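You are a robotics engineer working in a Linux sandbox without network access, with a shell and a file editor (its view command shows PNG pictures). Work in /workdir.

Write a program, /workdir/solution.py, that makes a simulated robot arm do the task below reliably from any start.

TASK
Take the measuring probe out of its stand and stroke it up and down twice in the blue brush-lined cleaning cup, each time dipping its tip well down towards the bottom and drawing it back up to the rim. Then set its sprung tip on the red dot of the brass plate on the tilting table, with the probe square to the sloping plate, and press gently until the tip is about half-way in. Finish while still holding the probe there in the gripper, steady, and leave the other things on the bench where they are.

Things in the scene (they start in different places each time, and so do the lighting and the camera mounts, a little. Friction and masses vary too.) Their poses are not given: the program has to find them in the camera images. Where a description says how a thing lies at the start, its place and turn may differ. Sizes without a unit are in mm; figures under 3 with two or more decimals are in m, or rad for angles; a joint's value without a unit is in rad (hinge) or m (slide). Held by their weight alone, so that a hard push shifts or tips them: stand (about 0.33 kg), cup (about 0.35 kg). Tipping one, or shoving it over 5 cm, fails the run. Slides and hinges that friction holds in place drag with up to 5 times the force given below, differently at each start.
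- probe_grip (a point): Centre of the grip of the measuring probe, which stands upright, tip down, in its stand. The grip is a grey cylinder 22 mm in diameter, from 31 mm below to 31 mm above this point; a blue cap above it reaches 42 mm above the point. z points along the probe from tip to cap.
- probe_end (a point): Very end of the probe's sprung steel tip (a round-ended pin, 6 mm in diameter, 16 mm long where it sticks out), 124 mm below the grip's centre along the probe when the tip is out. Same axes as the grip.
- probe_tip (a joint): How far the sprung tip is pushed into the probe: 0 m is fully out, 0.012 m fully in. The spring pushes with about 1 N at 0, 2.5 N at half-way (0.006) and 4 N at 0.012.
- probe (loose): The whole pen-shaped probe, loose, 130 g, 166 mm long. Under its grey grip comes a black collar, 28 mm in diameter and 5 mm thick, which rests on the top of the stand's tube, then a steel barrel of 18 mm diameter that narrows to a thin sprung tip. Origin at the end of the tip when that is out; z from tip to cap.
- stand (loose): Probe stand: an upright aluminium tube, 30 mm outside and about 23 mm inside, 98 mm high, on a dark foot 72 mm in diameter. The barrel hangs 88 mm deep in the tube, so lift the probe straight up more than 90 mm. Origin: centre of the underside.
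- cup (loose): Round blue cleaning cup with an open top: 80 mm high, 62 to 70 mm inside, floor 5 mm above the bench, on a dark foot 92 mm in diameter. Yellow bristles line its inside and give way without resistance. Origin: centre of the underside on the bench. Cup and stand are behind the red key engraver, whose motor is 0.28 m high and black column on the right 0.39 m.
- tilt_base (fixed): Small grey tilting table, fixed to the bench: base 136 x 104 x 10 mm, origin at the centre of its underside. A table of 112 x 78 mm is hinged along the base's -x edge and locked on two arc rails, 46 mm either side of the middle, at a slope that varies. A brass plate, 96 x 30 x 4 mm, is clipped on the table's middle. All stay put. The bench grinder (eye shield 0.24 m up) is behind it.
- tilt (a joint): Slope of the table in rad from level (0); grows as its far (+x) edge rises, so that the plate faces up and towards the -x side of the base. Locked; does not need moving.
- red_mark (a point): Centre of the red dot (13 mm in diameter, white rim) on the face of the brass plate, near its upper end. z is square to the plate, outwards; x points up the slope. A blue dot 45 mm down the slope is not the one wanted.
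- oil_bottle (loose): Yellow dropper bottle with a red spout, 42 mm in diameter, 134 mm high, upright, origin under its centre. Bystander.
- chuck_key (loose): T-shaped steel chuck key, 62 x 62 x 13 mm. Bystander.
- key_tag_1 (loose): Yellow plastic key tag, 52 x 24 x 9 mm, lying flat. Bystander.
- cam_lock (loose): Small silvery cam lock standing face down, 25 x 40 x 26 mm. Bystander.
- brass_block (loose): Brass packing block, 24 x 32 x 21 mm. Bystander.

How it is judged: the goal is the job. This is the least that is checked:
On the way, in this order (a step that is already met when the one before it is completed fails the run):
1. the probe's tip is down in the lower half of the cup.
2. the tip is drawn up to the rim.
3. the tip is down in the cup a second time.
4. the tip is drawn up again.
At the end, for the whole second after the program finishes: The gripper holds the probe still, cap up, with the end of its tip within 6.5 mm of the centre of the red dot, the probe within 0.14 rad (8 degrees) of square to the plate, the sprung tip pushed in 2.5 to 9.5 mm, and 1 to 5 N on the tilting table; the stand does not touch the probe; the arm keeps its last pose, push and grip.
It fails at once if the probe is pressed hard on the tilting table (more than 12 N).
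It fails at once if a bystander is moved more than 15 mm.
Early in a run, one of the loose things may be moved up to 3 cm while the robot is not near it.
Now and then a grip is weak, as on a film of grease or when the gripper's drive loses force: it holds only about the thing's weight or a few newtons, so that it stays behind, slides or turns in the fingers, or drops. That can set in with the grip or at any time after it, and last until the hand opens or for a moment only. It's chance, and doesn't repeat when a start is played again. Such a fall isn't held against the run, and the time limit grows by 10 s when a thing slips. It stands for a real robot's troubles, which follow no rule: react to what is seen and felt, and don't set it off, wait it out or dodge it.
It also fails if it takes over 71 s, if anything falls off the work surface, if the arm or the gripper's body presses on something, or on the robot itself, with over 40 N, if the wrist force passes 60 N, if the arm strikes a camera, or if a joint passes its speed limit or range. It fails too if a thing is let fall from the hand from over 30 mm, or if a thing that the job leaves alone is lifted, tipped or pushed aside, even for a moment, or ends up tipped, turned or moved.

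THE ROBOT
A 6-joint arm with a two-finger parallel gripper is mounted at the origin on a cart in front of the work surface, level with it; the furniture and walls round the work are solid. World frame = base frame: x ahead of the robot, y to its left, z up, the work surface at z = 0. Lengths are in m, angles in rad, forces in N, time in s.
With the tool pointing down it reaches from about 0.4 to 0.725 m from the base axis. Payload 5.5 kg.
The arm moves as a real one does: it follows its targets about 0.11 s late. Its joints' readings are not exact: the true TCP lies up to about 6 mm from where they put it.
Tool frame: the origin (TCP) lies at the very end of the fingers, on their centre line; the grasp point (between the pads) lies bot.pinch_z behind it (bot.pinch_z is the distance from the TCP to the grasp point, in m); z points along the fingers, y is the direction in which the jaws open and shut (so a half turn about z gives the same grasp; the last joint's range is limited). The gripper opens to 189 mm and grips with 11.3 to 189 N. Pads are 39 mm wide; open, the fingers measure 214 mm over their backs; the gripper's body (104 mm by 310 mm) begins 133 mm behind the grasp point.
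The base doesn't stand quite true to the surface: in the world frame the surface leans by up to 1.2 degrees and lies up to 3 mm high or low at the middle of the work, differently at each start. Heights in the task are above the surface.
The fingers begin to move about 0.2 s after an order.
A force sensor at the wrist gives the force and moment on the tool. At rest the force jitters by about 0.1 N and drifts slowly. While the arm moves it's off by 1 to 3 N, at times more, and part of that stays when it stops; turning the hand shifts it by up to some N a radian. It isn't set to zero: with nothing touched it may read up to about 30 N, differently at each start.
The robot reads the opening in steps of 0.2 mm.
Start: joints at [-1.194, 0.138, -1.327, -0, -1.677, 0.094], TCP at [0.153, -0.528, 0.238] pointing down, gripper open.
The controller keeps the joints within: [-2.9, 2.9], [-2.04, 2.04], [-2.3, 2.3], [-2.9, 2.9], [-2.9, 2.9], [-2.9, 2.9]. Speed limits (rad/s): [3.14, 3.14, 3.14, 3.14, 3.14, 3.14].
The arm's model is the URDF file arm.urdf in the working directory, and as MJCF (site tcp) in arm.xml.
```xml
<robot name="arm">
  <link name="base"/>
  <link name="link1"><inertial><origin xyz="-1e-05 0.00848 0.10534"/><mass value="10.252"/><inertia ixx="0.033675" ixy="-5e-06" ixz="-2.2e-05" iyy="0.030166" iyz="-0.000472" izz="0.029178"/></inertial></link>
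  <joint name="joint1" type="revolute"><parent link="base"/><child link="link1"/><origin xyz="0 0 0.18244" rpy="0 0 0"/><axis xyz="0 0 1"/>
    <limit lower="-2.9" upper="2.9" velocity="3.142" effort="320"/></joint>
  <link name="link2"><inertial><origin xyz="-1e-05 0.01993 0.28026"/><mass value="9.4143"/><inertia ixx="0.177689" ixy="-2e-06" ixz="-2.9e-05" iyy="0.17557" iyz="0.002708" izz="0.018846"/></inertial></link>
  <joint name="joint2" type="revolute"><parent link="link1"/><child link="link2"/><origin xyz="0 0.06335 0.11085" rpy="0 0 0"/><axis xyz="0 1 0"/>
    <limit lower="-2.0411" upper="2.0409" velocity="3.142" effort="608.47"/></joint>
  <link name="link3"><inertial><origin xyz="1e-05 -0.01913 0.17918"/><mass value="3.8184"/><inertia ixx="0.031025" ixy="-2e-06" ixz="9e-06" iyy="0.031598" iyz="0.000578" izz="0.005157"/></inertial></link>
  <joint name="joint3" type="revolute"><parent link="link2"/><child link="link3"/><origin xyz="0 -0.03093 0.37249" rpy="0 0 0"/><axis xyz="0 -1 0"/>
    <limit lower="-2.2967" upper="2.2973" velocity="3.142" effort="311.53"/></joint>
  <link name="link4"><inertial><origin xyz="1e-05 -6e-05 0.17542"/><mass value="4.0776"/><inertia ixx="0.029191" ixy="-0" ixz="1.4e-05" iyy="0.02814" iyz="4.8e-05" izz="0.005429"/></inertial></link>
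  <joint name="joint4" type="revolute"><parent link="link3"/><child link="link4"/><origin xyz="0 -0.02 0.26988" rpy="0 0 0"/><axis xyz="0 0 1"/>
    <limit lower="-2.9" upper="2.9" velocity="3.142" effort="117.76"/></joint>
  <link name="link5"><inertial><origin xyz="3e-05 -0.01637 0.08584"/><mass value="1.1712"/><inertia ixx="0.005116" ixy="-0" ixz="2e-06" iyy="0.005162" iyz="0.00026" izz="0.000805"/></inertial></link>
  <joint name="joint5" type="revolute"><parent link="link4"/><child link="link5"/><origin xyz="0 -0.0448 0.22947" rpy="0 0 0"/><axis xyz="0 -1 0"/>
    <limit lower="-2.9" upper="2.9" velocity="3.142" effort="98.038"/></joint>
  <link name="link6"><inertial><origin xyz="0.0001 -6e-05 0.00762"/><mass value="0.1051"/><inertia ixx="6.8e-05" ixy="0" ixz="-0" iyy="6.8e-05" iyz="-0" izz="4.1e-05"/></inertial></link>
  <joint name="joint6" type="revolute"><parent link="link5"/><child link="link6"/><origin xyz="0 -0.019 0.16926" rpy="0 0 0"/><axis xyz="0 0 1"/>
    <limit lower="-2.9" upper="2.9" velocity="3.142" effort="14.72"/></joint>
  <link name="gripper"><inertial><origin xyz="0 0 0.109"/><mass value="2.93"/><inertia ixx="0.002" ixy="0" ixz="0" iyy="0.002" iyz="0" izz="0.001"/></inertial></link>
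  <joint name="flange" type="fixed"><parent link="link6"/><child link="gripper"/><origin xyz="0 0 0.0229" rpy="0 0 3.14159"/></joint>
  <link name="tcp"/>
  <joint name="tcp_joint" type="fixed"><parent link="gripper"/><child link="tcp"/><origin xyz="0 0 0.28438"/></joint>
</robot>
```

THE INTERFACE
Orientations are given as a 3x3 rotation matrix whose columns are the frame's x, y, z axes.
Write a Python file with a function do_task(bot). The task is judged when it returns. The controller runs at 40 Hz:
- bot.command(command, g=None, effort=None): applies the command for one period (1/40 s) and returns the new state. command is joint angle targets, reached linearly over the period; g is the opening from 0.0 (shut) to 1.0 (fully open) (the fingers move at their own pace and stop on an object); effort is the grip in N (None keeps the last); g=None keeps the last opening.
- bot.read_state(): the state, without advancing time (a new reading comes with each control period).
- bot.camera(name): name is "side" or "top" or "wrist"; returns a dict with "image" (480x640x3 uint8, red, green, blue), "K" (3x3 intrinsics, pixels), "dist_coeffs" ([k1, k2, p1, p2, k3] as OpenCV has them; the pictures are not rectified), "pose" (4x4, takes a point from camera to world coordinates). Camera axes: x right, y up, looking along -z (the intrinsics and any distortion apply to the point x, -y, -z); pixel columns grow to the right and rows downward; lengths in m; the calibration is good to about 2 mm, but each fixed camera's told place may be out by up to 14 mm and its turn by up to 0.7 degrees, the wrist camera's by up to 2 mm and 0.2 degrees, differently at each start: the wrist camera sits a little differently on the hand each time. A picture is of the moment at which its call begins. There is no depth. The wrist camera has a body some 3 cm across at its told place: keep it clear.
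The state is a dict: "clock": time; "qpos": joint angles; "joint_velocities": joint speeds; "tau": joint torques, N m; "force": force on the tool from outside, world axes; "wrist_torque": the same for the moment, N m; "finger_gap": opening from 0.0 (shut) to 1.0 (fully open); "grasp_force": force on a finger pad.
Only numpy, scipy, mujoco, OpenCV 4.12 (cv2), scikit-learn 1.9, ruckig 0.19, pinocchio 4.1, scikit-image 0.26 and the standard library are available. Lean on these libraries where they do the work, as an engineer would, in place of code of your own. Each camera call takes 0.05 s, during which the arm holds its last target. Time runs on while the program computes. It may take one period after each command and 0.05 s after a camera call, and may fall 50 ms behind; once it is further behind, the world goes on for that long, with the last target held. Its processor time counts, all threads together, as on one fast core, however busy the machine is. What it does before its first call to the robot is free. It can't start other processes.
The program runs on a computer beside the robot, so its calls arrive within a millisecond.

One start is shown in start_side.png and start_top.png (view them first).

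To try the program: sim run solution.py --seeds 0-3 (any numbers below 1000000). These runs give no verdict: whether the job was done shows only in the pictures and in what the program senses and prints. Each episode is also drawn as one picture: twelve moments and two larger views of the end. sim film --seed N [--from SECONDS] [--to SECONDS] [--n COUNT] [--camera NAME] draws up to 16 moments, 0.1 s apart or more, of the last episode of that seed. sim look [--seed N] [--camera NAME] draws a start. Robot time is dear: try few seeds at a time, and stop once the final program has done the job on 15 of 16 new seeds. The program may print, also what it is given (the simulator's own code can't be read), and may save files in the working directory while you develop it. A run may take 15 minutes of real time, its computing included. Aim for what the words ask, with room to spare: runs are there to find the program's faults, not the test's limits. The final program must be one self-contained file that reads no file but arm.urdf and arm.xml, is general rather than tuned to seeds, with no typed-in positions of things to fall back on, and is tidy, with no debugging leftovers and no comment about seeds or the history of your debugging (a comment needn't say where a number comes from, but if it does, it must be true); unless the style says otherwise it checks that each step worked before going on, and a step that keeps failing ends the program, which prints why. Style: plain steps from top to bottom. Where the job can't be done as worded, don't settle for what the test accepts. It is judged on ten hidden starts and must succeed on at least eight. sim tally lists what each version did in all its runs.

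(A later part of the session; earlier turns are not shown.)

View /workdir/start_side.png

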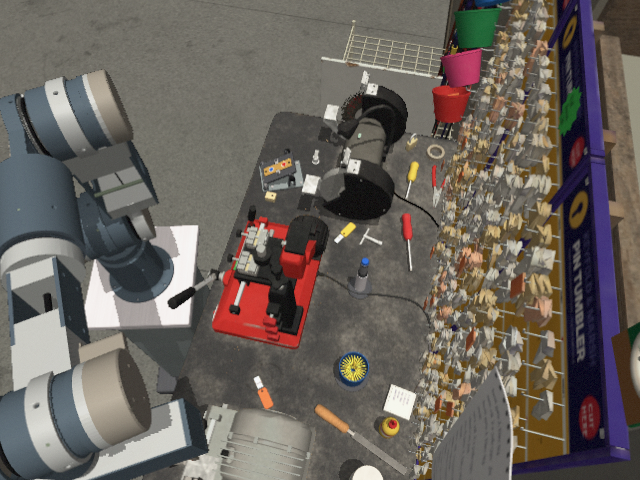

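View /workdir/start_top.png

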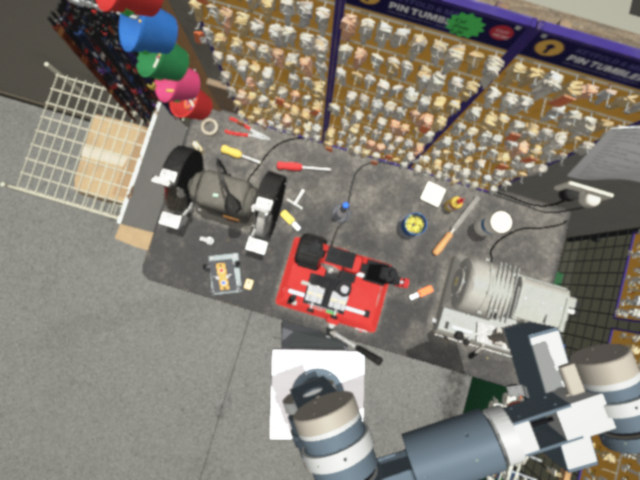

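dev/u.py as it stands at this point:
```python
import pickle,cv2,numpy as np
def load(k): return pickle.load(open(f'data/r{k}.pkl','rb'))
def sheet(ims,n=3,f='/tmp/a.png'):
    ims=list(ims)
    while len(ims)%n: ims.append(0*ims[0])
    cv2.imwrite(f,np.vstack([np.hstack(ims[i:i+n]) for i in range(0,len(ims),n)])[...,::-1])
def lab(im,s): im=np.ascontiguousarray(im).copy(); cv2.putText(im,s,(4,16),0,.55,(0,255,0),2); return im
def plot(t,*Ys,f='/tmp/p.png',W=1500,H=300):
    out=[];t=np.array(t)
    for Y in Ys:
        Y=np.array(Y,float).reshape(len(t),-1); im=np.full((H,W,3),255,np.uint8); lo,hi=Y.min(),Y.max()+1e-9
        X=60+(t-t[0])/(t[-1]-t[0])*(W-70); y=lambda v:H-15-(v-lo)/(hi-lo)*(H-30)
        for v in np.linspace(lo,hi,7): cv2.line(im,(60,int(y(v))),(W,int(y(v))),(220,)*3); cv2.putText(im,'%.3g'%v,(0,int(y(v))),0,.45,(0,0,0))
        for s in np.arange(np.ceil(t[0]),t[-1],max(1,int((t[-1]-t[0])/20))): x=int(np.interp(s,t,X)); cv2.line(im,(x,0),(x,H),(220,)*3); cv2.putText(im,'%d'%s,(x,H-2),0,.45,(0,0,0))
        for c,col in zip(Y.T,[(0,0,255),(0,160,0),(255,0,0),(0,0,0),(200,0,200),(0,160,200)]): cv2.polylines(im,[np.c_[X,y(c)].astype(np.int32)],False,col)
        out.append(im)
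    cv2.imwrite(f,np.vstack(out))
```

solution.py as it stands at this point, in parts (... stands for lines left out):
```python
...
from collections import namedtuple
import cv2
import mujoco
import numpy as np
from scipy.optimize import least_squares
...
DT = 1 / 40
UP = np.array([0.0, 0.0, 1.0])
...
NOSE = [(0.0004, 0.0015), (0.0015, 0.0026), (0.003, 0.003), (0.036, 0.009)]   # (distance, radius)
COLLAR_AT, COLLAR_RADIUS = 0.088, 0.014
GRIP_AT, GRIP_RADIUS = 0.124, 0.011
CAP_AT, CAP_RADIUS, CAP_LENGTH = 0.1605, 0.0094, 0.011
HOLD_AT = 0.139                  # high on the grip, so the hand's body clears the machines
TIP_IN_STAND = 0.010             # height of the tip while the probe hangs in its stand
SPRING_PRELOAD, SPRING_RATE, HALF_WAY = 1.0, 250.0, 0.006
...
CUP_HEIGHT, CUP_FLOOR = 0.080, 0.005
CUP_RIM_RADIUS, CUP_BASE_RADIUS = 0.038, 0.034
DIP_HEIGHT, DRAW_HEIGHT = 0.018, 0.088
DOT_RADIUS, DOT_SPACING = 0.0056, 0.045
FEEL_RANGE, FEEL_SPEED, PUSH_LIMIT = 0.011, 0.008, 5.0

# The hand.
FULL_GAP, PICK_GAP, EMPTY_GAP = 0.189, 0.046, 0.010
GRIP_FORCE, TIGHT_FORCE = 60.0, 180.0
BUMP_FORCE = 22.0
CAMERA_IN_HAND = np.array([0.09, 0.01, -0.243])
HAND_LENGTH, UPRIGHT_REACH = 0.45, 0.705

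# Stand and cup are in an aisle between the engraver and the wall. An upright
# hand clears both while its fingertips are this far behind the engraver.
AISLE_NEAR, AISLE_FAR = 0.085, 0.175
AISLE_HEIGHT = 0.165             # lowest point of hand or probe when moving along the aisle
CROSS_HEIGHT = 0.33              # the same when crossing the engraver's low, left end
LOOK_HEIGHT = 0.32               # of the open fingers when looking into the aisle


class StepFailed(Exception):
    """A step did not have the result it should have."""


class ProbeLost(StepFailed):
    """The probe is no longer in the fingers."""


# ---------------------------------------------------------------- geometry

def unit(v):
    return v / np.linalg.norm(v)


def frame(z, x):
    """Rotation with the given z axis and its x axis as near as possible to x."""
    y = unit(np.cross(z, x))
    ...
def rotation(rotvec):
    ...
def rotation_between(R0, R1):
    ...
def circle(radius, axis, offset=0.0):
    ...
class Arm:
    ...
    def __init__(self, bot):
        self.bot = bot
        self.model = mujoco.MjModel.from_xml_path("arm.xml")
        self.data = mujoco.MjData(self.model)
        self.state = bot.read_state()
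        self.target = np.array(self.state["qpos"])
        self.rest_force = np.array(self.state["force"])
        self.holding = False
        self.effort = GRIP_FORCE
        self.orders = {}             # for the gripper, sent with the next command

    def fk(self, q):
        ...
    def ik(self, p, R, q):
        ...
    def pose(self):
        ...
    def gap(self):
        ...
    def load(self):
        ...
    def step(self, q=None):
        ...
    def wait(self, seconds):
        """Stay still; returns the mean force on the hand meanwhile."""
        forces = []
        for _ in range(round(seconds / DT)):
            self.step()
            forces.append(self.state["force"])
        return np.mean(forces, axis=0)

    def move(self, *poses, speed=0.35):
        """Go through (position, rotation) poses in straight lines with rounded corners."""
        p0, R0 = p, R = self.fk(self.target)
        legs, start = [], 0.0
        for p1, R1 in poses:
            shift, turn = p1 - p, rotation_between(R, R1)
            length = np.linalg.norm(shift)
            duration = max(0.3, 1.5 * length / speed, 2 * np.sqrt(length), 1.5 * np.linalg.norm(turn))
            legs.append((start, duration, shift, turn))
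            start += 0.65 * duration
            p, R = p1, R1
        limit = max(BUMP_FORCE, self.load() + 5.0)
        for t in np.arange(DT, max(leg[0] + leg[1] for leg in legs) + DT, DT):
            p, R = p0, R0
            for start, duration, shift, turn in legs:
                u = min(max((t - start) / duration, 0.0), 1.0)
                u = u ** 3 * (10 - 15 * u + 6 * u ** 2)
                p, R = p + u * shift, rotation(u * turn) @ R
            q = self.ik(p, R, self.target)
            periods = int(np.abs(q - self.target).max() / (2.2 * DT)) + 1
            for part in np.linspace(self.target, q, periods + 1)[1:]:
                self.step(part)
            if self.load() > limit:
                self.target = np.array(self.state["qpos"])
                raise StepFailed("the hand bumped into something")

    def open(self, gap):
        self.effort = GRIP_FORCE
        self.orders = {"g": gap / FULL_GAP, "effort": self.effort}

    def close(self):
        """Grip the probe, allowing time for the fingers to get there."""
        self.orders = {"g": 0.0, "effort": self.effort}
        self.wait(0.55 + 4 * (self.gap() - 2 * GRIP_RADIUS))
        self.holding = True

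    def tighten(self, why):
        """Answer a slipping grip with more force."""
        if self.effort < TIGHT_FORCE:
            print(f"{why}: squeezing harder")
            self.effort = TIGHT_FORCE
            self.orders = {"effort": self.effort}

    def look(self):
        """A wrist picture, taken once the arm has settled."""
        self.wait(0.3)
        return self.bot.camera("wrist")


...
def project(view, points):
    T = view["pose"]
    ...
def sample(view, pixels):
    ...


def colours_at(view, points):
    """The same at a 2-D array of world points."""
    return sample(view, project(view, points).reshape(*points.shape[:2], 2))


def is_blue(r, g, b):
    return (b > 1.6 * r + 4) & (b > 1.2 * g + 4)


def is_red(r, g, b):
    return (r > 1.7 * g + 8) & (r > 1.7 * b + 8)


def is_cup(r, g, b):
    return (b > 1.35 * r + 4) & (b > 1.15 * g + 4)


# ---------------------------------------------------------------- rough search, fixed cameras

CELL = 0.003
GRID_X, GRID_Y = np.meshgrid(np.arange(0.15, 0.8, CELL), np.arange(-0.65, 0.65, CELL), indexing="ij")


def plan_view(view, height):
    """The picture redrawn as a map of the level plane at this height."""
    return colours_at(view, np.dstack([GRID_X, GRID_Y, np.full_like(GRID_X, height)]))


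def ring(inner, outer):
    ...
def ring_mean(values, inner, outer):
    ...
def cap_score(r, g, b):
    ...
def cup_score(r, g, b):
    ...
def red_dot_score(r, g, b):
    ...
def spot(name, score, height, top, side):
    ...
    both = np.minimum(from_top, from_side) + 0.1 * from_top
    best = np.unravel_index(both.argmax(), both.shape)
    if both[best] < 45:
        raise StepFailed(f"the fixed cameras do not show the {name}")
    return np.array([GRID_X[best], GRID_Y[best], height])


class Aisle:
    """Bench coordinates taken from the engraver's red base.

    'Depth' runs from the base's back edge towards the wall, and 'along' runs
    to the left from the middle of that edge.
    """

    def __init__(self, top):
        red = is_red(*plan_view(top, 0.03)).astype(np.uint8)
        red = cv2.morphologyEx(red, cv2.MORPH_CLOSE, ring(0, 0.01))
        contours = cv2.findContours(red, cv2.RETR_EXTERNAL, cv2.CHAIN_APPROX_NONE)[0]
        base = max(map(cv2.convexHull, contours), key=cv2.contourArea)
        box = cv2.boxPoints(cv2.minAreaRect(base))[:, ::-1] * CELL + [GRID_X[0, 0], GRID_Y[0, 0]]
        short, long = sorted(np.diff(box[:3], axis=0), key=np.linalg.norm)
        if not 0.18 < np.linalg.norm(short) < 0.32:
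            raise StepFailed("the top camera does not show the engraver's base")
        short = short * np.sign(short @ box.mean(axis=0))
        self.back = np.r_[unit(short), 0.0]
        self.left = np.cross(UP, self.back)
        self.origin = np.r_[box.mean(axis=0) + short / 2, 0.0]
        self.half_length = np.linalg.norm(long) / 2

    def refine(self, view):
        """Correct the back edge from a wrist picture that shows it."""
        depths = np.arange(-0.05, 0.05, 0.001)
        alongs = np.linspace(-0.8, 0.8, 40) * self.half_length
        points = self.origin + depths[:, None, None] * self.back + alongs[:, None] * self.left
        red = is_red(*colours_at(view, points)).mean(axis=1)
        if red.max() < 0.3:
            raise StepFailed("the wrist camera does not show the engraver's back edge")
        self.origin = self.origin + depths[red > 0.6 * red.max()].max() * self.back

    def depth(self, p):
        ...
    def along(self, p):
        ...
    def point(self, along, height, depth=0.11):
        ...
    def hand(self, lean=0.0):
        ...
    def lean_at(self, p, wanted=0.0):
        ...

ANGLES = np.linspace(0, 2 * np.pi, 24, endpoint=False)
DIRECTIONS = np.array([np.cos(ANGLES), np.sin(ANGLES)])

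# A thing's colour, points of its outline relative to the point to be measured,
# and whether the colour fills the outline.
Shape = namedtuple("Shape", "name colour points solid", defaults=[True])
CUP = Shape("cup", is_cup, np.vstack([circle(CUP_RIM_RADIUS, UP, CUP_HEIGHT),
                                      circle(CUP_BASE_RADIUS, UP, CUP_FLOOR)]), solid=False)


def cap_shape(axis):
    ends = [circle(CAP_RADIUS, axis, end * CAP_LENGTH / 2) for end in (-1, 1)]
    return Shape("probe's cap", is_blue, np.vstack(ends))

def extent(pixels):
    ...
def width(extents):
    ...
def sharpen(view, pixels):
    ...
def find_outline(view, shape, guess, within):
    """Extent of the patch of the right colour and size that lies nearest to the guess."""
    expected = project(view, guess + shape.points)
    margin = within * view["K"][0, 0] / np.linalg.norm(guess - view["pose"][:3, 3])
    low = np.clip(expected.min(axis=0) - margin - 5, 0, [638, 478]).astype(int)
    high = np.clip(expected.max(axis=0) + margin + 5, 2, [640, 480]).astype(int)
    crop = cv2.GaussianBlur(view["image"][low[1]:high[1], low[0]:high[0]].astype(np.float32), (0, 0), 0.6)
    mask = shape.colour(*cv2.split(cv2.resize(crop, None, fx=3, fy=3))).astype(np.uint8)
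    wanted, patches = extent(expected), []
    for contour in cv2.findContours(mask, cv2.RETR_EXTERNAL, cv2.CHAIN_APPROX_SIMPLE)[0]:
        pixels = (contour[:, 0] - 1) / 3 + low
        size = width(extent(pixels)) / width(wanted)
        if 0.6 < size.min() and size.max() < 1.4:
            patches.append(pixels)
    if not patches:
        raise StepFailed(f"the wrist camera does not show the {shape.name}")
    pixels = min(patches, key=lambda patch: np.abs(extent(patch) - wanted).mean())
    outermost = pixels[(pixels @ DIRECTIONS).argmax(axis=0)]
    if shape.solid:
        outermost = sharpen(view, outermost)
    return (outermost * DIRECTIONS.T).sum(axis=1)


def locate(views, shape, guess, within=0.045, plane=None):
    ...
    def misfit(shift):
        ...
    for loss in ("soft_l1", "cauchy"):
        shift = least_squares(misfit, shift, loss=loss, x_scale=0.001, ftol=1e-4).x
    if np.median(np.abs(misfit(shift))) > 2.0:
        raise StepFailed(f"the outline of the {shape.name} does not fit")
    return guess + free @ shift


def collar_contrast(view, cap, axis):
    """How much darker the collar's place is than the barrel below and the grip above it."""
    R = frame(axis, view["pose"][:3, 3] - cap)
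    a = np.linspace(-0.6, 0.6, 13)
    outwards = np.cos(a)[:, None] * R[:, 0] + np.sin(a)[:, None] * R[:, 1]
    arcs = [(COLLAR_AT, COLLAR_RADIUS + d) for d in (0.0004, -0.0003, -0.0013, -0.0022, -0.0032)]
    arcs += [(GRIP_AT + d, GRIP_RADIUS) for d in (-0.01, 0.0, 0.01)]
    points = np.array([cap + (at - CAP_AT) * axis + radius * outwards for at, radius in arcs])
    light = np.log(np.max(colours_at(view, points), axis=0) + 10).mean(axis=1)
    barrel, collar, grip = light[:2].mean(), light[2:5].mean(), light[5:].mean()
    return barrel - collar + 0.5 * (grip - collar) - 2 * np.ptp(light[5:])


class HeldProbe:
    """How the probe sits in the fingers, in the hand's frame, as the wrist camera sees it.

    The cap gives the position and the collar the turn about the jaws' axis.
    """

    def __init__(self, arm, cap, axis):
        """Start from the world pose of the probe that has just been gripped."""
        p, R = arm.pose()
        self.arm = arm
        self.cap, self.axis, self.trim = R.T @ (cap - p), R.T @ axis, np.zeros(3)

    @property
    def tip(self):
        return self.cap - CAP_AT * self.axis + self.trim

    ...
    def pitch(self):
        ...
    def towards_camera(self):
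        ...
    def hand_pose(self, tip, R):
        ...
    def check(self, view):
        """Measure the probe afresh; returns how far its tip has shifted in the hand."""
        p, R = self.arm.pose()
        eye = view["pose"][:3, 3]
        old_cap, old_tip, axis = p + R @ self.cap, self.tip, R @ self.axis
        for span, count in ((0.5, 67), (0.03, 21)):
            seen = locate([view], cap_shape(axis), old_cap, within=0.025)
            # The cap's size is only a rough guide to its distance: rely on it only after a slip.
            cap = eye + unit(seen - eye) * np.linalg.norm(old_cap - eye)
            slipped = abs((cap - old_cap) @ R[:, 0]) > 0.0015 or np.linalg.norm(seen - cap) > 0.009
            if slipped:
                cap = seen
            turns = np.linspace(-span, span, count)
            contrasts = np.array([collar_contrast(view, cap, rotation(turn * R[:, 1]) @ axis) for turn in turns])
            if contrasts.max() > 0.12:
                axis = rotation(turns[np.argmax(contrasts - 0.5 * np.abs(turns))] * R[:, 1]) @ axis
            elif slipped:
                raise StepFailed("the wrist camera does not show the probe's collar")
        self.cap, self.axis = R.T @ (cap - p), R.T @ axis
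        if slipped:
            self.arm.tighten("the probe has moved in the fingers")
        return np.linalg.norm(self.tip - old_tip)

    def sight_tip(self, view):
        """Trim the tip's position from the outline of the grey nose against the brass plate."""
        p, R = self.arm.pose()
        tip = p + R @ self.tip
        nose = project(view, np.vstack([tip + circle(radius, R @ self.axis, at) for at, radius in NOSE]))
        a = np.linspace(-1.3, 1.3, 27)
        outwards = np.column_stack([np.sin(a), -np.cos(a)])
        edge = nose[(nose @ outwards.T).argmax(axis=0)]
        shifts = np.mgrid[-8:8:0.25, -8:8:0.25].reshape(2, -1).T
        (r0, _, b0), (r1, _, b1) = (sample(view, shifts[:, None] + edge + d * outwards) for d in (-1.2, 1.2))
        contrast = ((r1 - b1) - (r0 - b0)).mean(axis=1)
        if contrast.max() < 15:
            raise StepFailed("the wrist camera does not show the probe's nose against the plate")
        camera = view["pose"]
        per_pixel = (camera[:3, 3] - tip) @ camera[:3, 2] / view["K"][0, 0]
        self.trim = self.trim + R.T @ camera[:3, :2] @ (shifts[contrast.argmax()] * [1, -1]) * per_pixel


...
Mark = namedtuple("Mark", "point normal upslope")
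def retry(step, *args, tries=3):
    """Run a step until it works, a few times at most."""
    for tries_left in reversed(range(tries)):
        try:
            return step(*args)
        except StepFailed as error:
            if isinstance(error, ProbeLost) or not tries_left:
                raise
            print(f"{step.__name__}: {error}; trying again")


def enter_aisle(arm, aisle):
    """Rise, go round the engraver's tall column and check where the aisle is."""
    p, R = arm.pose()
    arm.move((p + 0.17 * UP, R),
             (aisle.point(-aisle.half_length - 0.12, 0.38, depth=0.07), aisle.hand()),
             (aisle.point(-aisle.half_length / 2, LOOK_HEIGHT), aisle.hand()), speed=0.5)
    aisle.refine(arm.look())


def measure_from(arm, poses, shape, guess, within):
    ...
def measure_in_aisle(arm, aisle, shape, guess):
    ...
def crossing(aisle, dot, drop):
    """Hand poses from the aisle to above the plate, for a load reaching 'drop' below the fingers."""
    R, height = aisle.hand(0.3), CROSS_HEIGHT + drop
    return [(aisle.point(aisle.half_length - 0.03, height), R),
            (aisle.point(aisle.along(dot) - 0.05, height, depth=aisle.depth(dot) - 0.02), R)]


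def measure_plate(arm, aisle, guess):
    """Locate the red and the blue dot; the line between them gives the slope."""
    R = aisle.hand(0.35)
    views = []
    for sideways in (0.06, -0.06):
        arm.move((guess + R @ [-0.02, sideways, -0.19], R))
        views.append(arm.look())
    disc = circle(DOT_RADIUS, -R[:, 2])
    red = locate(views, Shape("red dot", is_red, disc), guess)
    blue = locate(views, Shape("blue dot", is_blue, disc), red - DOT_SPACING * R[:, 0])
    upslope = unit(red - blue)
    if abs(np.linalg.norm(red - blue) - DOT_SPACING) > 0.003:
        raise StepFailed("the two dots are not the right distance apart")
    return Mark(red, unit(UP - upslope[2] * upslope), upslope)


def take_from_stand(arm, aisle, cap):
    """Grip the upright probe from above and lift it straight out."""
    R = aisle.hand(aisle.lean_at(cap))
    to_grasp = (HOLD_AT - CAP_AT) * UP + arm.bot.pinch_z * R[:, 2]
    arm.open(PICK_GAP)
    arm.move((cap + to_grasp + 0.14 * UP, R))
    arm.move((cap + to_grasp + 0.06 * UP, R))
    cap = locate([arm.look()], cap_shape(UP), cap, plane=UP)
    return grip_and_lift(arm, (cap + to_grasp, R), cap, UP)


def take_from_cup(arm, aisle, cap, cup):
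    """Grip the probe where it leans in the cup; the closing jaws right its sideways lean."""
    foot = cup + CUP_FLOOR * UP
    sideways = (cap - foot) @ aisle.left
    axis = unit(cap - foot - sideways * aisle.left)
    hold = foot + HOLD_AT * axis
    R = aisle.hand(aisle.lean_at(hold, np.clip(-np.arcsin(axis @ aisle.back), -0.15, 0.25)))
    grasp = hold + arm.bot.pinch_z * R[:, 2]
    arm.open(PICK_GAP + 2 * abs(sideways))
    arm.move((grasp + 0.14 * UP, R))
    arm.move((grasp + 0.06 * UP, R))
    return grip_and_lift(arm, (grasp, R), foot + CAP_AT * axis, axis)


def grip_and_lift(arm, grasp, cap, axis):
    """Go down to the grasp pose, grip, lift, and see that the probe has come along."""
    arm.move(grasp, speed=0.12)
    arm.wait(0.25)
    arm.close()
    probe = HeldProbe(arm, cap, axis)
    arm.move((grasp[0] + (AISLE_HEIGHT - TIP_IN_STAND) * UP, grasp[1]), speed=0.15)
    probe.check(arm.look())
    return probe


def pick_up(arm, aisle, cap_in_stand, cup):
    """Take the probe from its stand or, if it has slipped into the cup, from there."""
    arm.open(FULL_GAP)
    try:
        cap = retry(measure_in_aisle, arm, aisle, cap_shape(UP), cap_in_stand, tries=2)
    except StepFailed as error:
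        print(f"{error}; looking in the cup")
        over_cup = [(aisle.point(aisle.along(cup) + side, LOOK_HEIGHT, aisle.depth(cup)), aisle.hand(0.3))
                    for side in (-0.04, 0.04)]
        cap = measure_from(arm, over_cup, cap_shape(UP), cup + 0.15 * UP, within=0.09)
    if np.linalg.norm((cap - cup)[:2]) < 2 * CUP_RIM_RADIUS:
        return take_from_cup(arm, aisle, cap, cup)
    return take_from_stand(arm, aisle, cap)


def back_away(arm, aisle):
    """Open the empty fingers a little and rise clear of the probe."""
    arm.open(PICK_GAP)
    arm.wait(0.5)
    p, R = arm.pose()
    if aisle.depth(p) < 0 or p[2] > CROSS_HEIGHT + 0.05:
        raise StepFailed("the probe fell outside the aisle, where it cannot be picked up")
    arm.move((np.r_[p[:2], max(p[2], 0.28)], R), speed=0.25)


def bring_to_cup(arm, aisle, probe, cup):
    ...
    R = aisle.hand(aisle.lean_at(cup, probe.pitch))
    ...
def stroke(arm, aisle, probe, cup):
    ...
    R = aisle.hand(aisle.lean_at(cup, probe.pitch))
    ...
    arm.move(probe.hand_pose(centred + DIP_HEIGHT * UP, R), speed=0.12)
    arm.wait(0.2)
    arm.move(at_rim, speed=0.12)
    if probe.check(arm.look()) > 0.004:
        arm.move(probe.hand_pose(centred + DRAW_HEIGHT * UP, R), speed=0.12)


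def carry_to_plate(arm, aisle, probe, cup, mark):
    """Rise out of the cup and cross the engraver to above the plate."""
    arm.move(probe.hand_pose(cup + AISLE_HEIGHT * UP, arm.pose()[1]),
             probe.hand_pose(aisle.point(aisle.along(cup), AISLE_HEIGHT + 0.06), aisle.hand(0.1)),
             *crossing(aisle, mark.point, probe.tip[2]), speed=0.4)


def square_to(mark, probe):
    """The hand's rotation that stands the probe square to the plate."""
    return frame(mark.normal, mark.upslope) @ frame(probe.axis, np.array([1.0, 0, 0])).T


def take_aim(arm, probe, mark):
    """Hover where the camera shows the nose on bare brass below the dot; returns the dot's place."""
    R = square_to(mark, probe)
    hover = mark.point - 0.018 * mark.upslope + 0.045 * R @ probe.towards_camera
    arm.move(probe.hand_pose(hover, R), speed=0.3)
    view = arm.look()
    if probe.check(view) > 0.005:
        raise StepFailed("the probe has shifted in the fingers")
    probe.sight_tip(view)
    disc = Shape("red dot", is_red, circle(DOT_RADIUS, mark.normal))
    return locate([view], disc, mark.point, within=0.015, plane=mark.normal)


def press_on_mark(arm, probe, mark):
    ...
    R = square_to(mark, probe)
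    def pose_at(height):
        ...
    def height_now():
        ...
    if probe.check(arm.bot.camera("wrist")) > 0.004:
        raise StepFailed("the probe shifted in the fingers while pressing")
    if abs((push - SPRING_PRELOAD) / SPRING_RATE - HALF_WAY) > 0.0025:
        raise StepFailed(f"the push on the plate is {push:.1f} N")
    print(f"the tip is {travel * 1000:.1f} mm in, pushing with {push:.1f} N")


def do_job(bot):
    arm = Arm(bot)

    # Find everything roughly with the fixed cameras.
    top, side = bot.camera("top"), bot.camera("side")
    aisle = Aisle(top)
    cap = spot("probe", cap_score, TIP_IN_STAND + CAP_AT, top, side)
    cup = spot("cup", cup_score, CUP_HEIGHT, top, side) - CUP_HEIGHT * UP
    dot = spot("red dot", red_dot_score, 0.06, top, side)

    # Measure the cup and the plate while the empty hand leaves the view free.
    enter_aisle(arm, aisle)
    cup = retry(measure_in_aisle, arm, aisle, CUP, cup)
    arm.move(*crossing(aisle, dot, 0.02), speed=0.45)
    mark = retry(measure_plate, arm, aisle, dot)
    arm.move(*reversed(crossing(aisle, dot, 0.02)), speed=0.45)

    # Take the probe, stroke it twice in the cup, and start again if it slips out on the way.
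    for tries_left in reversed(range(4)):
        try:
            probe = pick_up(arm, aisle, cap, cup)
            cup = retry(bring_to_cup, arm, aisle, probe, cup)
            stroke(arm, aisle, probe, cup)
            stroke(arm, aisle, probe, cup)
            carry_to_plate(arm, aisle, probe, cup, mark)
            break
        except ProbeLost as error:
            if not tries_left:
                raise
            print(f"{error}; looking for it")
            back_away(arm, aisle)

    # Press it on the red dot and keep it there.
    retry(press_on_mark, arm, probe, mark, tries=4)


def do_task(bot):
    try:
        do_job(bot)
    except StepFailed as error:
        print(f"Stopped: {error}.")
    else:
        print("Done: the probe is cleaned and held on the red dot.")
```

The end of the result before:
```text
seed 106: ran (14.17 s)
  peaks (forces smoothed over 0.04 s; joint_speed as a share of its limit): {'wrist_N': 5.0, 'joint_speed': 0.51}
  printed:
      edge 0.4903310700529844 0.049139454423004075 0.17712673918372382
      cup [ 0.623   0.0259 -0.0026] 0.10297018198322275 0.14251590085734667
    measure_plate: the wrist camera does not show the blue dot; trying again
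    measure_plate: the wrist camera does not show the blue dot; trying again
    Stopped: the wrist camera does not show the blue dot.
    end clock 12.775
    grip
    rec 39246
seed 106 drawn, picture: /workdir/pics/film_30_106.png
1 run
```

```bash
cd /workdir; cat > dev/t8.py <<'E'
import sys,glob; sys.path[:0]=['.','dev']
from u import *
from solution import *
np.set_printoptions(precision=2,suppress=True,linewidth=170)
ims=[]
for f in sorted(glob.glob('data/r*.pkl')):
    k=f[6:-4]; log,P=load(k); top,side=P[0][2],P[1][2]; W=[p[2] for p in P if p[0]=='wrist']; V=W[3:5]
    dot=spot('',red_dot_score,.06,top,side); d=circle(DOT_RADIUS,np.array([-.3,0,.95]))
    r=locate(V,Shape('c',is_red,d),dot); o=[]
    for v in V:
        u,w=project(v,r)[0].astype(int); c=v['image'][w-20:w+80,u-50:u+50]; g=cv2.GaussianBlur(c.astype(np.float32),(0,0),2).reshape(-1,3)
        b=g[(g[:,2]-g[:,0]).argmax()]; rr=g[(g[:,0]-g[:,1]).argmax()]; o+=[b.round(),round(b[2]/b[0],2),round(rr[0]/rr[1],2)]
        if k=='39246': ims.append(cv2.resize(c,None,fx=5,fy=5))
    print(k,*o)
sheet(ims,2)
E
python dev/t8.py
```

View /tmp/a.png

```text
39246 [160. 174. 239.] 1.49 2.39 [114. 159. 243.] 2.13 2.46
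40754 [ 85. 149. 244.] 2.87 3.0 [ 79. 139. 240.] 3.04 3.14
41991 [ 85. 148. 239.] 2.83 2.61 [ 79. 143. 238.] 3.0 2.8
42270 [ 78. 142. 240.] 3.07 2.93 [ 77. 142. 241.] 3.13 3.03
42725 [ 76. 139. 242.] 3.17 2.86 [ 77. 139. 242.] 3.13 2.93
42950 [ 78. 135. 237.] 3.01 2.99 [ 72. 127. 232.] 3.23 3.22
43103 [107. 175. 246.] 2.31 2.0 [ 82. 141. 235.] 2.86 2.62
44451 [ 97. 131. 222.] 2.27 2.53 [ 93. 128. 220.] 2.38 2.6
44736 [ 72. 128. 232.] 3.22 2.97 [ 72. 127. 232.] 3.24 2.98
45202 [ 75. 133. 233.] 3.11 2.78 [ 73. 132. 234.] 3.21 2.96
45535 [ 74. 135. 229.] 3.07 3.11 [ 80. 141. 233.] 2.93 2.91
46203 [ 84. 135. 231.] 2.76 2.82 [ 85. 134. 230.] 2.7 2.83
46518 [ 97. 149. 238.] 2.44 2.52 [106. 146. 236.] 2.23 2.44
```

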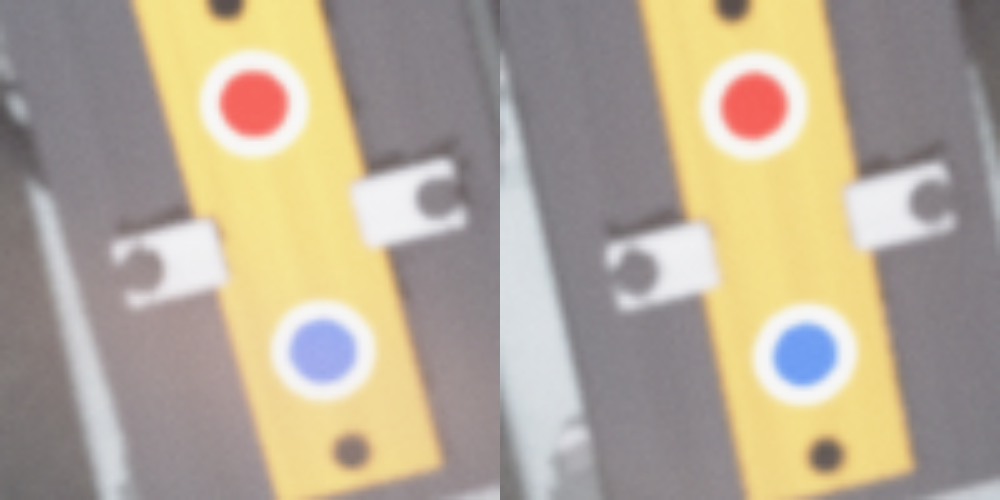

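```bash
cd /workdir; python - <<'E'
s=open('solution.py').read()
def rep(a,b):
    global s
    assert s.count(a)==1,(s.count(a),a)
    s=s.replace(a,b)
def cut(a,b,new):
    global s
    i=s.index(a); j=s.index(b,i); s=s[:i]+new+s[j:]
cut('def is_blue','# ---------------------------------------------------------------- rough','''# Colour tests. A strictness below 1 also passes colours paled by glare or a smudged lens.

def is_blue(r, g, b, strictness):
    return (b > (1 + 0.6 * strictness) * r + 4) & (b > (1 + 0.2 * strictness) * g + 4)


def is_red(r, g, b, strictness):
    return r > (1 + 0.7 * strictness) * np.maximum(g, b) + 8


def is_dull_blue(r, g, b, strictness):
    return is_blue(r, g, b, 0.6 * strictness)


''')
rep('Shape("cup", is_cup, np.vstack([circle(CUP_RIM_RADIUS, UP, CUP_HEIGHT),\n                                      circle(','Shape("cup", is_dull_blue, np.vstack([circle(CUP_RIM_RADIUS, UP, CUP_HEIGHT),\n                                            circle(')
rep("is_red(*plan_view(top, 0.03))","is_red(*plan_view(top, 0.03), 0.7)")
rep("is_red(*colours_at(view, points))","is_red(*colours_at(view, points), 0.8)")
cut('def spot(','class Aisle','''def spot(name, score, height, region, top, side):
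    """The place in a region of the map that scores best in both fixed cameras, good to about 3 cm."""
    from_top = score(*plan_view(top, height))
    from_side = cv2.dilate(score(*plan_view(side, height)), ring(0, 0.045))
    both = np.sqrt(from_top.clip(0) * from_side.clip(0)) * region
    best = np.unravel_index(both.argmax(), both.shape)
    if both[best] < 35:
        raise StepFailed(f"the fixed cameras do not show the {name}")
    return GRID[best] + height * UP


''')
rep('''GRID_X, GRID_Y = np.meshgrid(np.arange(0.15, 0.8, CELL), np.arange(-0.65, 0.65, CELL), indexing="ij")''','''GRID = np.dstack(np.meshgrid(np.arange(0.15, 0.8, CELL), np.arange(-0.65, 0.65, CELL), 0.0, indexing="ij"))''')
rep("np.dstack([GRID_X, GRID_Y, np.full_like(GRID_X, height)])","GRID + height * UP")
rep("[GRID_X[0, 0], GRID_Y[0, 0]]","GRID[0, 0, :2]")
cut('    mask = shape.colour(','    outermost = pixels[','''    channels = cv2.split(cv2.resize(crop, None, fx=3, fy=3))
    wanted, patches = extent(expected), []
    for strictness in (1.0, 0.65, 0.4, 0.2):
        mask = shape.colour(*channels, strictness).astype(np.uint8)
        for contour in cv2.findContours(mask, cv2.RETR_EXTERNAL, cv2.CHAIN_APPROX_SIMPLE)[0]:
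            if len(contour) < 12:
                continue
            pixels = (contour[:, 0] - 1) / 3 + low
            seen = extent(pixels)
            size = width(seen) / width(wanted)
            if 0.6 < size.min() and size.max() < 1.4:
                cost = np.abs(seen - wanted).mean() + 100 * np.abs(size - 1).mean() - 12 * strictness
                patches.append((cost, pixels))
    if not patches:
        raise StepFailed(f"the wrist camera does not show the {shape.name}")
    pixels = min(patches, key=lambda patch: patch[0])[1]
''')
# grip supervision
rep('''    """The probe is no longer in the fingers."""
''','''    """The probe is no longer in the fingers."""


class GripUnsafe(StepFailed):
    """The probe is still held, but should be put back and gripped afresh."""
''')
rep('''        self.effort = GRIP_FORCE
        self.orders = {}  ''','''        self.slipped = False         # whether the present grip has weakened or let the probe move
        self.orders = {}  ''')
cut('    def open(self','    def look(self','''    def open(self, gap):
        self.holding = self.slipped = False
        self.orders = {"g": gap / FULL_GAP, "effort": GRIP_FORCE}

    def close(self):
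        """Grip the probe, allowing time for the fingers to get there."""
        self.orders = {"g": 0.0, "effort": GRIP_FORCE}
        self.wait(0.55 + 4 * (self.gap() - 2 * GRIP_RADIUS))
        self.holding = True

    def tighten(self, why):
        """Answer a slipping grip with more force."""
        if not self.slipped:
            print(f"{why}: squeezing harder")
            self.slipped = True
            self.orders = {"effort": TIGHT_FORCE}

''')
rep("def move(self, *poses, speed=0.35):","def move(self, *poses, speed=0.35, bump=BUMP_FORCE):")
rep("limit = max(BUMP_FORCE, self.load() + 5.0)","limit = self.load() + bump")
rep("BUMP_FORCE = 22.0","BUMP_FORCE = 20.0")
rep('''    def __init__(self, arm, cap, axis):
        """Start from the world pose of the probe that has just been gripped."""
        p, R = arm.pose()
        self.arm = arm
''','''    def __init__(self, arm, cap, axis, rough):
        """Start from the world pose of the probe just gripped, which may be only a rough guess."""
        p, R = arm.pose()
        self.arm, self.rough = arm, rough
''')
rep('''            slipped = abs((cap - old_cap) @ R[:, 0]) > 0.0015 or np.linalg.norm(seen - cap) > 0.009
            if slipped:
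''','''            slipped = abs((cap - old_cap) @ R[:, 0]) > 0.0015 or np.linalg.norm(seen - cap) > 0.009
            if slipped or self.rough:
''')
rep('''            contrasts = np.array([collar_contrast(view, cap, rotation(turn * R[:, 1]) @ axis) for turn in turns])
''','''            axes = [rotation(turn * R[:, 1]) @ axis for turn in turns]
            contrasts = np.array([collar_contrast(view, cap, candidate, R[:, 1]) for candidate in axes])
''')
rep("axis = rotation(turns[np.argmax(contrasts - 0.5 * np.abs(turns))] * R[:, 1]) @ axis","axis = axes[np.argmax(contrasts - 0.5 * np.abs(turns))]")
rep("            elif slipped:\n","            elif slipped or self.rough:\n")
rep('''        if slipped:
            self.arm.tighten("the probe has moved in the fingers")
        return np.linalg.norm(self.tip - old_tip)
''','''        shift = np.linalg.norm(self.tip - old_tip)
        if (slipped or shift > 0.01) and not self.rough:
            self.arm.tighten("the probe has moved in the fingers")
        self.rough = False
        return shift
''')
rep("def collar_contrast(view, cap, axis):","def collar_contrast(view, cap, axis, jaws):")
rep('''    R = frame(axis, view["pose"][:3, 3] - cap)
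    a = np.linspace(-0.6, 0.6, 13)
    outwards = np.cos(a)[:, None] * R[:, 0] + np.sin(a)[:, None] * R[:, 1]
''','''    front = np.cross(axis, jaws)
    if front @ (view["pose"][:3, 3] - (cap + (COLLAR_AT - CAP_AT) * axis)) < 0:
        front = -front
    a = np.linspace(-0.6, 0.6, 13)[:, None]
    outwards = np.cos(a) * front + np.sin(a) * jaws
''')
rep('''        nose = project(view, np.vstack([tip + circle(radius, R @ self.axis, at) for at, radius in NOSE]))
''','''        profile = NOSE + [(COLLAR_AT, COLLAR_RADIUS - 0.0005)]
        nose = project(view, np.vstack([tip + circle(radius, R @ self.axis, at) for at, radius in profile]))
''')
rep("isinstance(error, ProbeLost) or not tries_left","isinstance(error, (ProbeLost, GripUnsafe)) or not tries_left")
rep('''def measure_plate(arm, aisle, guess):
    """Locate the red and the blue dot; the line between them gives the slope."""
    R = aisle.hand(0.35)
''','''def measure_plate(arm, aisle, guess, set_backs):
    """Locate the red and the blue dot; the line between them gives the slope.

    Each try takes the next of the set-backs, so that it uses another part of the lens.
    """
    R, set_back = aisle.hand(0.35), next(set_backs)
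''')
rep("R @ [-0.02, sideways, -0.19]","R @ [-set_back, sideways, -0.19]")
rep('''def take_from_stand(arm, aisle, cap):
    """Grip the upright probe from above and lift it straight out."""''','''def take_from_stand(arm, aisle, cap):
    """Grip the upright probe from above and lift it straight out; also returns where its cap was."""''')
rep("    return grip_and_lift(arm, (cap + to_grasp, R), cap, UP)","    return grip_and_lift(arm, (cap + to_grasp, R), cap, UP, rough=False), cap")
rep("foot + CAP_AT * axis, axis)","foot + CAP_AT * axis, axis, rough=True)")
rep("def grip_and_lift(arm, grasp, cap, axis):","def grip_and_lift(arm, grasp, cap, axis, rough):")
rep("HeldProbe(arm, cap, axis)","HeldProbe(arm, cap, axis, rough)")
rep('''or, if it has slipped into the cup, from there."""
''','''or, if it has slipped into the cup, from there.

    Returns the held probe and the best knowledge of where its cap is when in the stand.
    """
''')
rep("        return take_from_cup(arm, aisle, cap, cup)\n","        return take_from_cup(arm, aisle, cap, cup), cap_in_stand\n")
rep('''def back_away(arm, aisle):''','''def fits_stand(aisle, probe, cap_in_stand):
    """Whether the aisle lets the hand hold the probe upright enough to enter the stand."""
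    return abs(aisle.lean_at(cap_in_stand, probe.pitch) - probe.pitch) < 0.13


def put_back(arm, aisle, probe, cap_in_stand):
    """Lower the probe into its stand until the collar is just above the tube."""
    seat = cap_in_stand - CAP_AT * UP
    if aisle.depth(arm.pose()[0]) < 0:
        p, R = arm.pose()
        arm.move((p + 0.05 * R @ probe.axis, R), *reversed(crossing(aisle, p, probe.tip[2])),
                 probe.hand_pose(aisle.point(aisle.along(seat), AISLE_HEIGHT + 0.06), aisle.hand(0.1)))
    else:
        p, R = arm.pose()
        arm.move((p + max(0.0, AISLE_HEIGHT - (p + R @ probe.tip)[2]) * UP, R))
    for _ in range(3):
        R = aisle.hand(aisle.lean_at(cap_in_stand, probe.pitch))
        arm.move(probe.hand_pose(seat + 0.15 * UP, R))
        if probe.check(arm.look()) < 0.004:
            break
    if not fits_stand(aisle, probe, cap_in_stand):
        raise StepFailed("the probe has turned too far in the fingers to go back into its stand")

    # Slide it along its own axis through the middle of the tube; a tilted probe cannot go as deep.
    R = aisle.hand(aisle.lean_at(cap_in_stand, probe.pitch))
    axis, middle = R @ probe.axis, seat + 0.075 * UP
    depth = 0.067 if axis[2] > np.cos(0.06) else 0.055
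    arm.move(probe.hand_pose(middle + 0.03 * axis, R), speed=0.15)
    arm.move(probe.hand_pose(middle - depth * axis, R), speed=0.07, bump=10.0)
    arm.wait(0.15)


def back_away(arm, aisle):''')
rep('"""Open the empty fingers a little and rise clear of the probe."""','"""Open the fingers a little and rise clear of the probe."""')
rep('''    if probe.check(view) > 0.005:
        raise StepFailed("the probe has shifted in the fingers")
    probe.sight_tip''','''    shift = probe.check(view)
    if arm.slipped and probe.pitch > 0.2:
        raise GripUnsafe("the probe has turned in the fingers, which hides its tip")
    if shift > 0.005:
        raise StepFailed("the probe has shifted in the fingers")
    probe.sight_tip''')
cut('def do_job','def do_task','''def do_job(bot):
    arm = Arm(bot)

    # Find everything roughly: probe and cup are behind the engraver, the plate is to its left.
    top, side = bot.camera("top"), bot.camera("side")
    aisle = Aisle(top)
    behind = (aisle.depth(GRID) > 0) & (aisle.depth(GRID) < 0.28)
    beside = (aisle.depth(GRID) < 0) & (aisle.along(GRID) > aisle.half_length)
    cap = spot("probe", cap_score, TIP_IN_STAND + CAP_AT, behind, top, side)
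    cup = spot("cup", cup_score, CUP_HEIGHT, behind, top, side) - CUP_HEIGHT * UP
    dot = spot("red dot", red_dot_score, 0.06, beside, top, side)

    # Measure the cup and the plate while the empty hand leaves the view free.
    enter_aisle(arm, aisle)
    cup = retry(measure_in_aisle, arm, aisle, CUP, cup)
    arm.move(*crossing(aisle, dot, 0.02), speed=0.45)
    mark = retry(measure_plate, arm, aisle, dot, iter([0.02, 0.08, -0.02]))
    arm.move(*reversed(crossing(aisle, dot, 0.02)), speed=0.45)

    # Take the probe, clean it and press it on the dot. If the grip fails, take it again and carry on.
    probe, strokes = None, 0
    for attempt in range(GRIP_TRIES):
        try:
            if arm.holding:
                put_back(arm, aisle, probe, cap)
            if attempt:
                back_away(arm, aisle)
            probe, cap = pick_up(arm, aisle, cap, cup)

            if strokes < 2 and not arm.slipped:
                cup = retry(bring_to_cup, arm, aisle, probe, cup)
            while strokes < 2 and not arm.slipped:
                stroke(arm, aisle, probe, cup)
                strokes += 1
            if arm.slipped and (strokes < 2 or fits_stand(aisle, probe, cap)):
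                raise GripUnsafe("this grip has slipped")

            carry_to_plate(arm, aisle, probe, mark)
            retry(press_on_mark, arm, probe, mark, tries=4)
            return
        except (ProbeLost, GripUnsafe) as error:
            print(f"{error}; taking the probe again")
    raise StepFailed(f"the grip failed {GRIP_TRIES} times")


''')
rep('''            if strokes < 2 and not arm.slipped:
                cup = retry(bring_to_cup, arm, aisle, probe, cup)
            while strokes < 2 and not arm.slipped:
                stroke(arm, aisle, probe, cup)
                strokes += 1
            if arm.slipped and (strokes < 2 or fits_stand(aisle, probe, cap)):
                raise GripUnsafe("this grip has slipped")

''','''            check_grip(arm, aisle, probe, cap)
            if strokes < 2:
                cup = retry(bring_to_cup, arm, aisle, probe, cup)
            while strokes < 2:
                stroke(arm, aisle, probe, cup)
                strokes += 1
                check_grip(arm, aisle, probe, cap)
''')
rep("cap, cup)\n\n            check_grip","cap, cup)\n            check_grip")
rep('''def put_back(''','''def check_grip(arm, aisle, probe, cap_in_stand):
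    """Give up a grip that has slipped while the stand is near and can take the probe."""
    if arm.slipped and fits_stand(aisle, probe, cap_in_stand):
        raise GripUnsafe("this grip has slipped")


def put_back(''')
cut('def carry_to_plate','def square_to','''def carry_to_plate(arm, aisle, probe, mark):
    """Rise into the middle of the aisle and cross the engraver to above the plate."""
    p, R = arm.pose()
    arm.move(clear_of_things(arm, probe),
             probe.hand_pose(aisle.point(aisle.along(p), AISLE_HEIGHT + 0.06), aisle.hand(0.1)),
             *crossing(aisle, mark.point, probe.tip[2]), speed=0.4)


''')
rep('''    if aisle.depth(arm.pose()[0]) < 0:
        p, R = arm.pose()
        arm.move(''','''    p, R = arm.pose()
    if aisle.depth(p) < 0:
        arm.move(''')
rep('''        p, R = arm.pose()
        arm.move((p + max(0.0, AISLE_HEIGHT - (p + R @ probe.tip)[2]) * UP, R))
''','''        arm.move(clear_of_things(arm, probe))
''')
rep('''def fits_stand(''','''def clear_of_things(arm, probe):
    """The present pose, raised if need be so that the tip passes over the things in the aisle."""
    p, R = arm.pose()
    return p + max(0.0, AISLE_HEIGHT - (p + R @ probe.tip)[2]) * UP, R


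def fits_stand(''')
rep("    p, R = arm.pose()\n    arm.move(clear_of_things(arm, probe),\n             probe.hand_pose(aisle.point(aisle.along(p),","    along = aisle.along(arm.pose()[0])\n    arm.move(clear_of_things(arm, probe),\n             probe.hand_pose(aisle.point(along,")
rep("GRIP_FORCE, TIGHT_FORCE = 60.0, 180.0\n","GRIP_FORCE, TIGHT_FORCE = 60.0, 180.0\nGRIP_TRIES = 4\n")
open('solution.py','w').write(s)
E
cat > dev/t9.py <<'E'
import sys,glob,time; sys.path[:0]=['.','dev']
from u import *
from solution import *
np.set_printoptions(precision=1,suppress=True,linewidth=190)
def haze(v,P,a,s=45):
    u=project(v,P)[0]+[10,-8]; Y,X=np.mgrid[:480,:640]; w=(a*np.exp(-((X-u[0])**2+(Y-u[1])**2)/2/s**2))[...,None]
    return dict(v,image=(v['image']*(1-w)+w*[215,185,175]).astype(np.uint8))
class B:
    def read_state(s): return log[0]
for f in sorted(glob.glob('data/r*.pkl')):
    k=f[6:-4]; log,P=load(k); top,side=P[0][2],P[1][2]; WP=[p for p in P if p[0]=='wrist']; W=[p[2] for p in WP]
    A=Aisle(top); behind=(A.depth(GRID)>0)&(A.depth(GRID)<.28); beside=(A.depth(GRID)<0)&(A.along(GRID)>A.half_length)
    G=[];o=[]
    for sc,h,rg in ((cap_score,.17,behind),(cup_score,.08,behind),(red_dot_score,.06,beside)):
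        g=spot('',sc,h,rg,top,side); G.append(g)
        def m(t,s):
            b=np.sqrt(sc(*plan_view(t,h)).clip(0)*cv2.dilate(sc(*plan_view(s,h)),ring(0,.045)).clip(0))*rg; near=np.linalg.norm(GRID[...,:2]-g[:2],axis=2)<.02
            return int(b[near].max()),int(b[np.linalg.norm(GRID[...,:2]-g[:2],axis=2)>.04].max())
        o.append((*m(top,side),m(haze(top,g,.55),side)[0],m(top,haze(side,g,.55))[0]))
    A.refine(W[0]); A2=Aisle(haze(top,A.origin-.1*A.back+.15*A.left,.55,25))
    print(k,o,'%.1f %.1f %.3f'%(np.degrees(np.arctan2(*A.back[1::-1])),np.degrees(np.arctan2(*A2.back[1::-1])),A.origin@A.back))
    d=circle(DOT_RADIUS,np.array([-.3,0,.95])); o=[]
    jobs=[(W[1:3],CUP,G[1]-.08*UP),(W[3:5],Shape('r',is_red,d),G[2]),(W[3:5],Shape('b',is_blue,d),G[2]-[.04,0,.015])]+([(W[5:7],cap_shape(UP),G[0])] if k!='39246' else [])
    for V,sh,g in jobs:
        t=time.time();x=locate(V,sh,g,.06);t=time.time()-t
        try: y=np.linalg.norm(locate([haze(V[0],x+sh.points.mean(0),.55),V[1]],sh,g,.06)-x)*1e3
        except StepFailed: y=-1
        o.append('z%.1f h%.1f (%.2fs)'%(x[2]*1e3,y,t))
    a=Arm(B()); q=[]
    for n,s,c in [p for p in WP if p[1]['grasp_force']>5][:4]:
        a.state=s; p,R=a.pose(); r=[]
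        for v in (c,haze(c,p,.55)):
            h=HeldProbe(a,p-.033*R[:,2],-R[:,2],True)
            try: h.check(v); r.append(h.tip*1e3)
            except StepFailed: r.append(np.zeros(3))
        q.append(r[1]-r[0])
    print('    ',*o,*q)
E
python dev/t9.py
```

```text
39246 [(95, 27, 22, 0), (87, 34, 12, 29), (121, 85, 84, 83)] -15.4 -15.3 0.491
     z-1.6 h0.2 (0.02s) z62.0 h0.1 (0.01s) z46.4 h-1.0 (0.01s)
40754 [(142, 28, 65, 44), (103, 34, 34, 32), (123, 39, 84, 83)] -14.8 -15.4 0.491
     z-2.2 h1.3 (0.01s) z47.7 h0.0 (0.01s) z34.5 h0.1 (0.01s) z163.3 h1.1 (0.01s) [ 0.3 -0.2  2.4] [ 1.1 -0.2  3.6] [ 0.9 -0.2  3.1] [ 0.4 -0.  -0.1]
41991 [(125, 29, 54, 42), (87, 41, 12, 41), (134, 37, 92, 95)] -15.1 -14.9 0.491
     z-0.2 h0.5 (0.01s) z55.7 h0.0 (0.01s) z40.7 h0.0 (0.01s) z162.8 h1.4 (0.01s) [ 0.1 -0.   0.8] [ 0.7 -0.1  0.4] [ 0.  -0.1  0.9] [ 0.5 -0.1  0.9]
42270 [(146, 29, 71, 70), (99, 40, 23, 55), (149, 65, 102, 105)] -15.7 -16.2 0.493
     z-6.4 h0.7 (0.01s) z64.4 h0.0 (0.01s) z48.4 h0.1 (0.01s) z154.7 h1.8 (0.01s) [-0.  -0.4  9.3] [  13.8   -1.7 -129. ] [-0.2 -0.1  2.3] [-0.3 -0.2  3.6]
42725 [(153, 32, 72, 75), (104, 44, 25, 51), (152, 77, 104, 110)] -14.7 -14.5 0.489
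     z-1.1 h0.1 (0.01s) z67.5 h0.1 (0.01s) z50.0 h0.0 (0.01s) z161.3 h1.3 (0.01s) [ 0.3 -0.2  3.3] [ 0.4 -0.2  3.2] [ 0.3 -0.1  1.3] [ 0.1 -0.1  1.6]
42950 [(135, 35, 55, 57), (105, 46, 25, 50), (124, 76, 85, 85)] -14.6 -15.0 0.490
     z-5.7 h1.5 (0.01s) z61.5 h0.0 (0.01s) z46.0 h0.0 (0.01s) z166.0 h0.7 (0.01s) [ 0.4 -0.  -0. ] [ 0.7 -0.1  0.5] [ 0.2 -0.3  4.4] [ 0.5 -0.3  4.9]
43103 [(129, 23, 58, 47), (94, 36, 4, 35), (150, 79, 104, 107)] -15.1 -15.8 0.490
     z-3.6 h0.3 (0.01s) z51.8 h0.1 (0.01s) z42.0 h0.1 (0.01s) z166.3 h1.0 (0.01s) [ 0.  -0.1  0.9] [ 0.7 -0.1  1.6] [ 0.7 -0.3  2.5] [ 0.4 -0.2  2.3]
44451 [(131, 26, 62, 55), (97, 38, 12, 42), (139, 79, 96, 98)] -15.5 -15.7 0.491
     z-4.1 h0.4 (0.01s) z59.1 h0.0 (0.01s) z43.5 h0.1 (0.01s) z164.4 h0.2 (0.01s) [-0.1 -0.4  4.2] [-0.2 -0.4  4.4] [ 0.1 -0.4  5.6] [ 0.4 -0.1  0.7]
44736 [(137, 27, 52, 49), (79, 33, 3, 31), (149, 40, 102, 101)] -14.9 -14.0 0.489
     z-0.2 h1.8 (0.01s) z60.1 h0.0 (0.01s) z48.3 h0.0 (0.01s) z164.5 h0.9 (0.01s) [ 0.2 -0.2  3.5] [  13.6   -1.4 -129.8] [ 1.  -0.2  4. ] [-0.  -0.3  4.2]
45202 [(142, 33, 62, 60), (101, 40, 22, 55), (138, 78, 94, 97)] -15.9 -15.4 0.487
     z1.7 h1.0 (0.01s) z58.0 h0.1 (0.01s) z46.9 h0.1 (0.01s) z163.7 h0.2 (0.01s) [ 0.4 -0.1  1.1] [-0.1 -0.1  1.1] [ 0.3 -0.1  1.3] [ 0.5 -0.1  0.8]
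45535 [(121, 28, 57, 29), (89, 34, 8, 26), (126, 68, 86, 87)] -15.1 -14.9 0.489
     z-4.4 h0.2 (0.01s) z61.8 h0.1 (0.01s) z47.9 h0.0 (0.01s) z163.1 h1.5 (0.01s) [ 0.3 -0.1  1.4] [ 0.6 -0.1  0.9] [ 0.7 -0.   0.6] [-0.1 -0.   0.2]
46203 [(136, 26, 73, 56), (95, 40, 21, 41), (140, 76, 96, 96)] -15.2 -15.0 0.490
     z-0.7 h1.8 (0.01s) z65.1 h0.0 (0.01s) z47.1 h0.0 (0.01s) z167.8 h1.7 (0.01s) [ 0.9 -0.1  1.9] [ 0.7 -0.1  1.4] [ 0.6 -0.1  1.6] [ 0.4 -0.2  2.9]
46518 [(140, 29, 70, 65), (93, 39, 10, 51), (126, 76, 86, 94)] -15.0 -14.2 0.491
     z-7.2 h0.7 (0.01s) z55.6 h0.1 (0.01s) z43.9 h0.1 (0.01s) z165.8 h1.2 (0.01s) [ 0.1 -0.  -0.3] [ 0.8 -0.1  0.3] [-0.1 -0.1  1. ] [-0.1  0.  -0. ]
```

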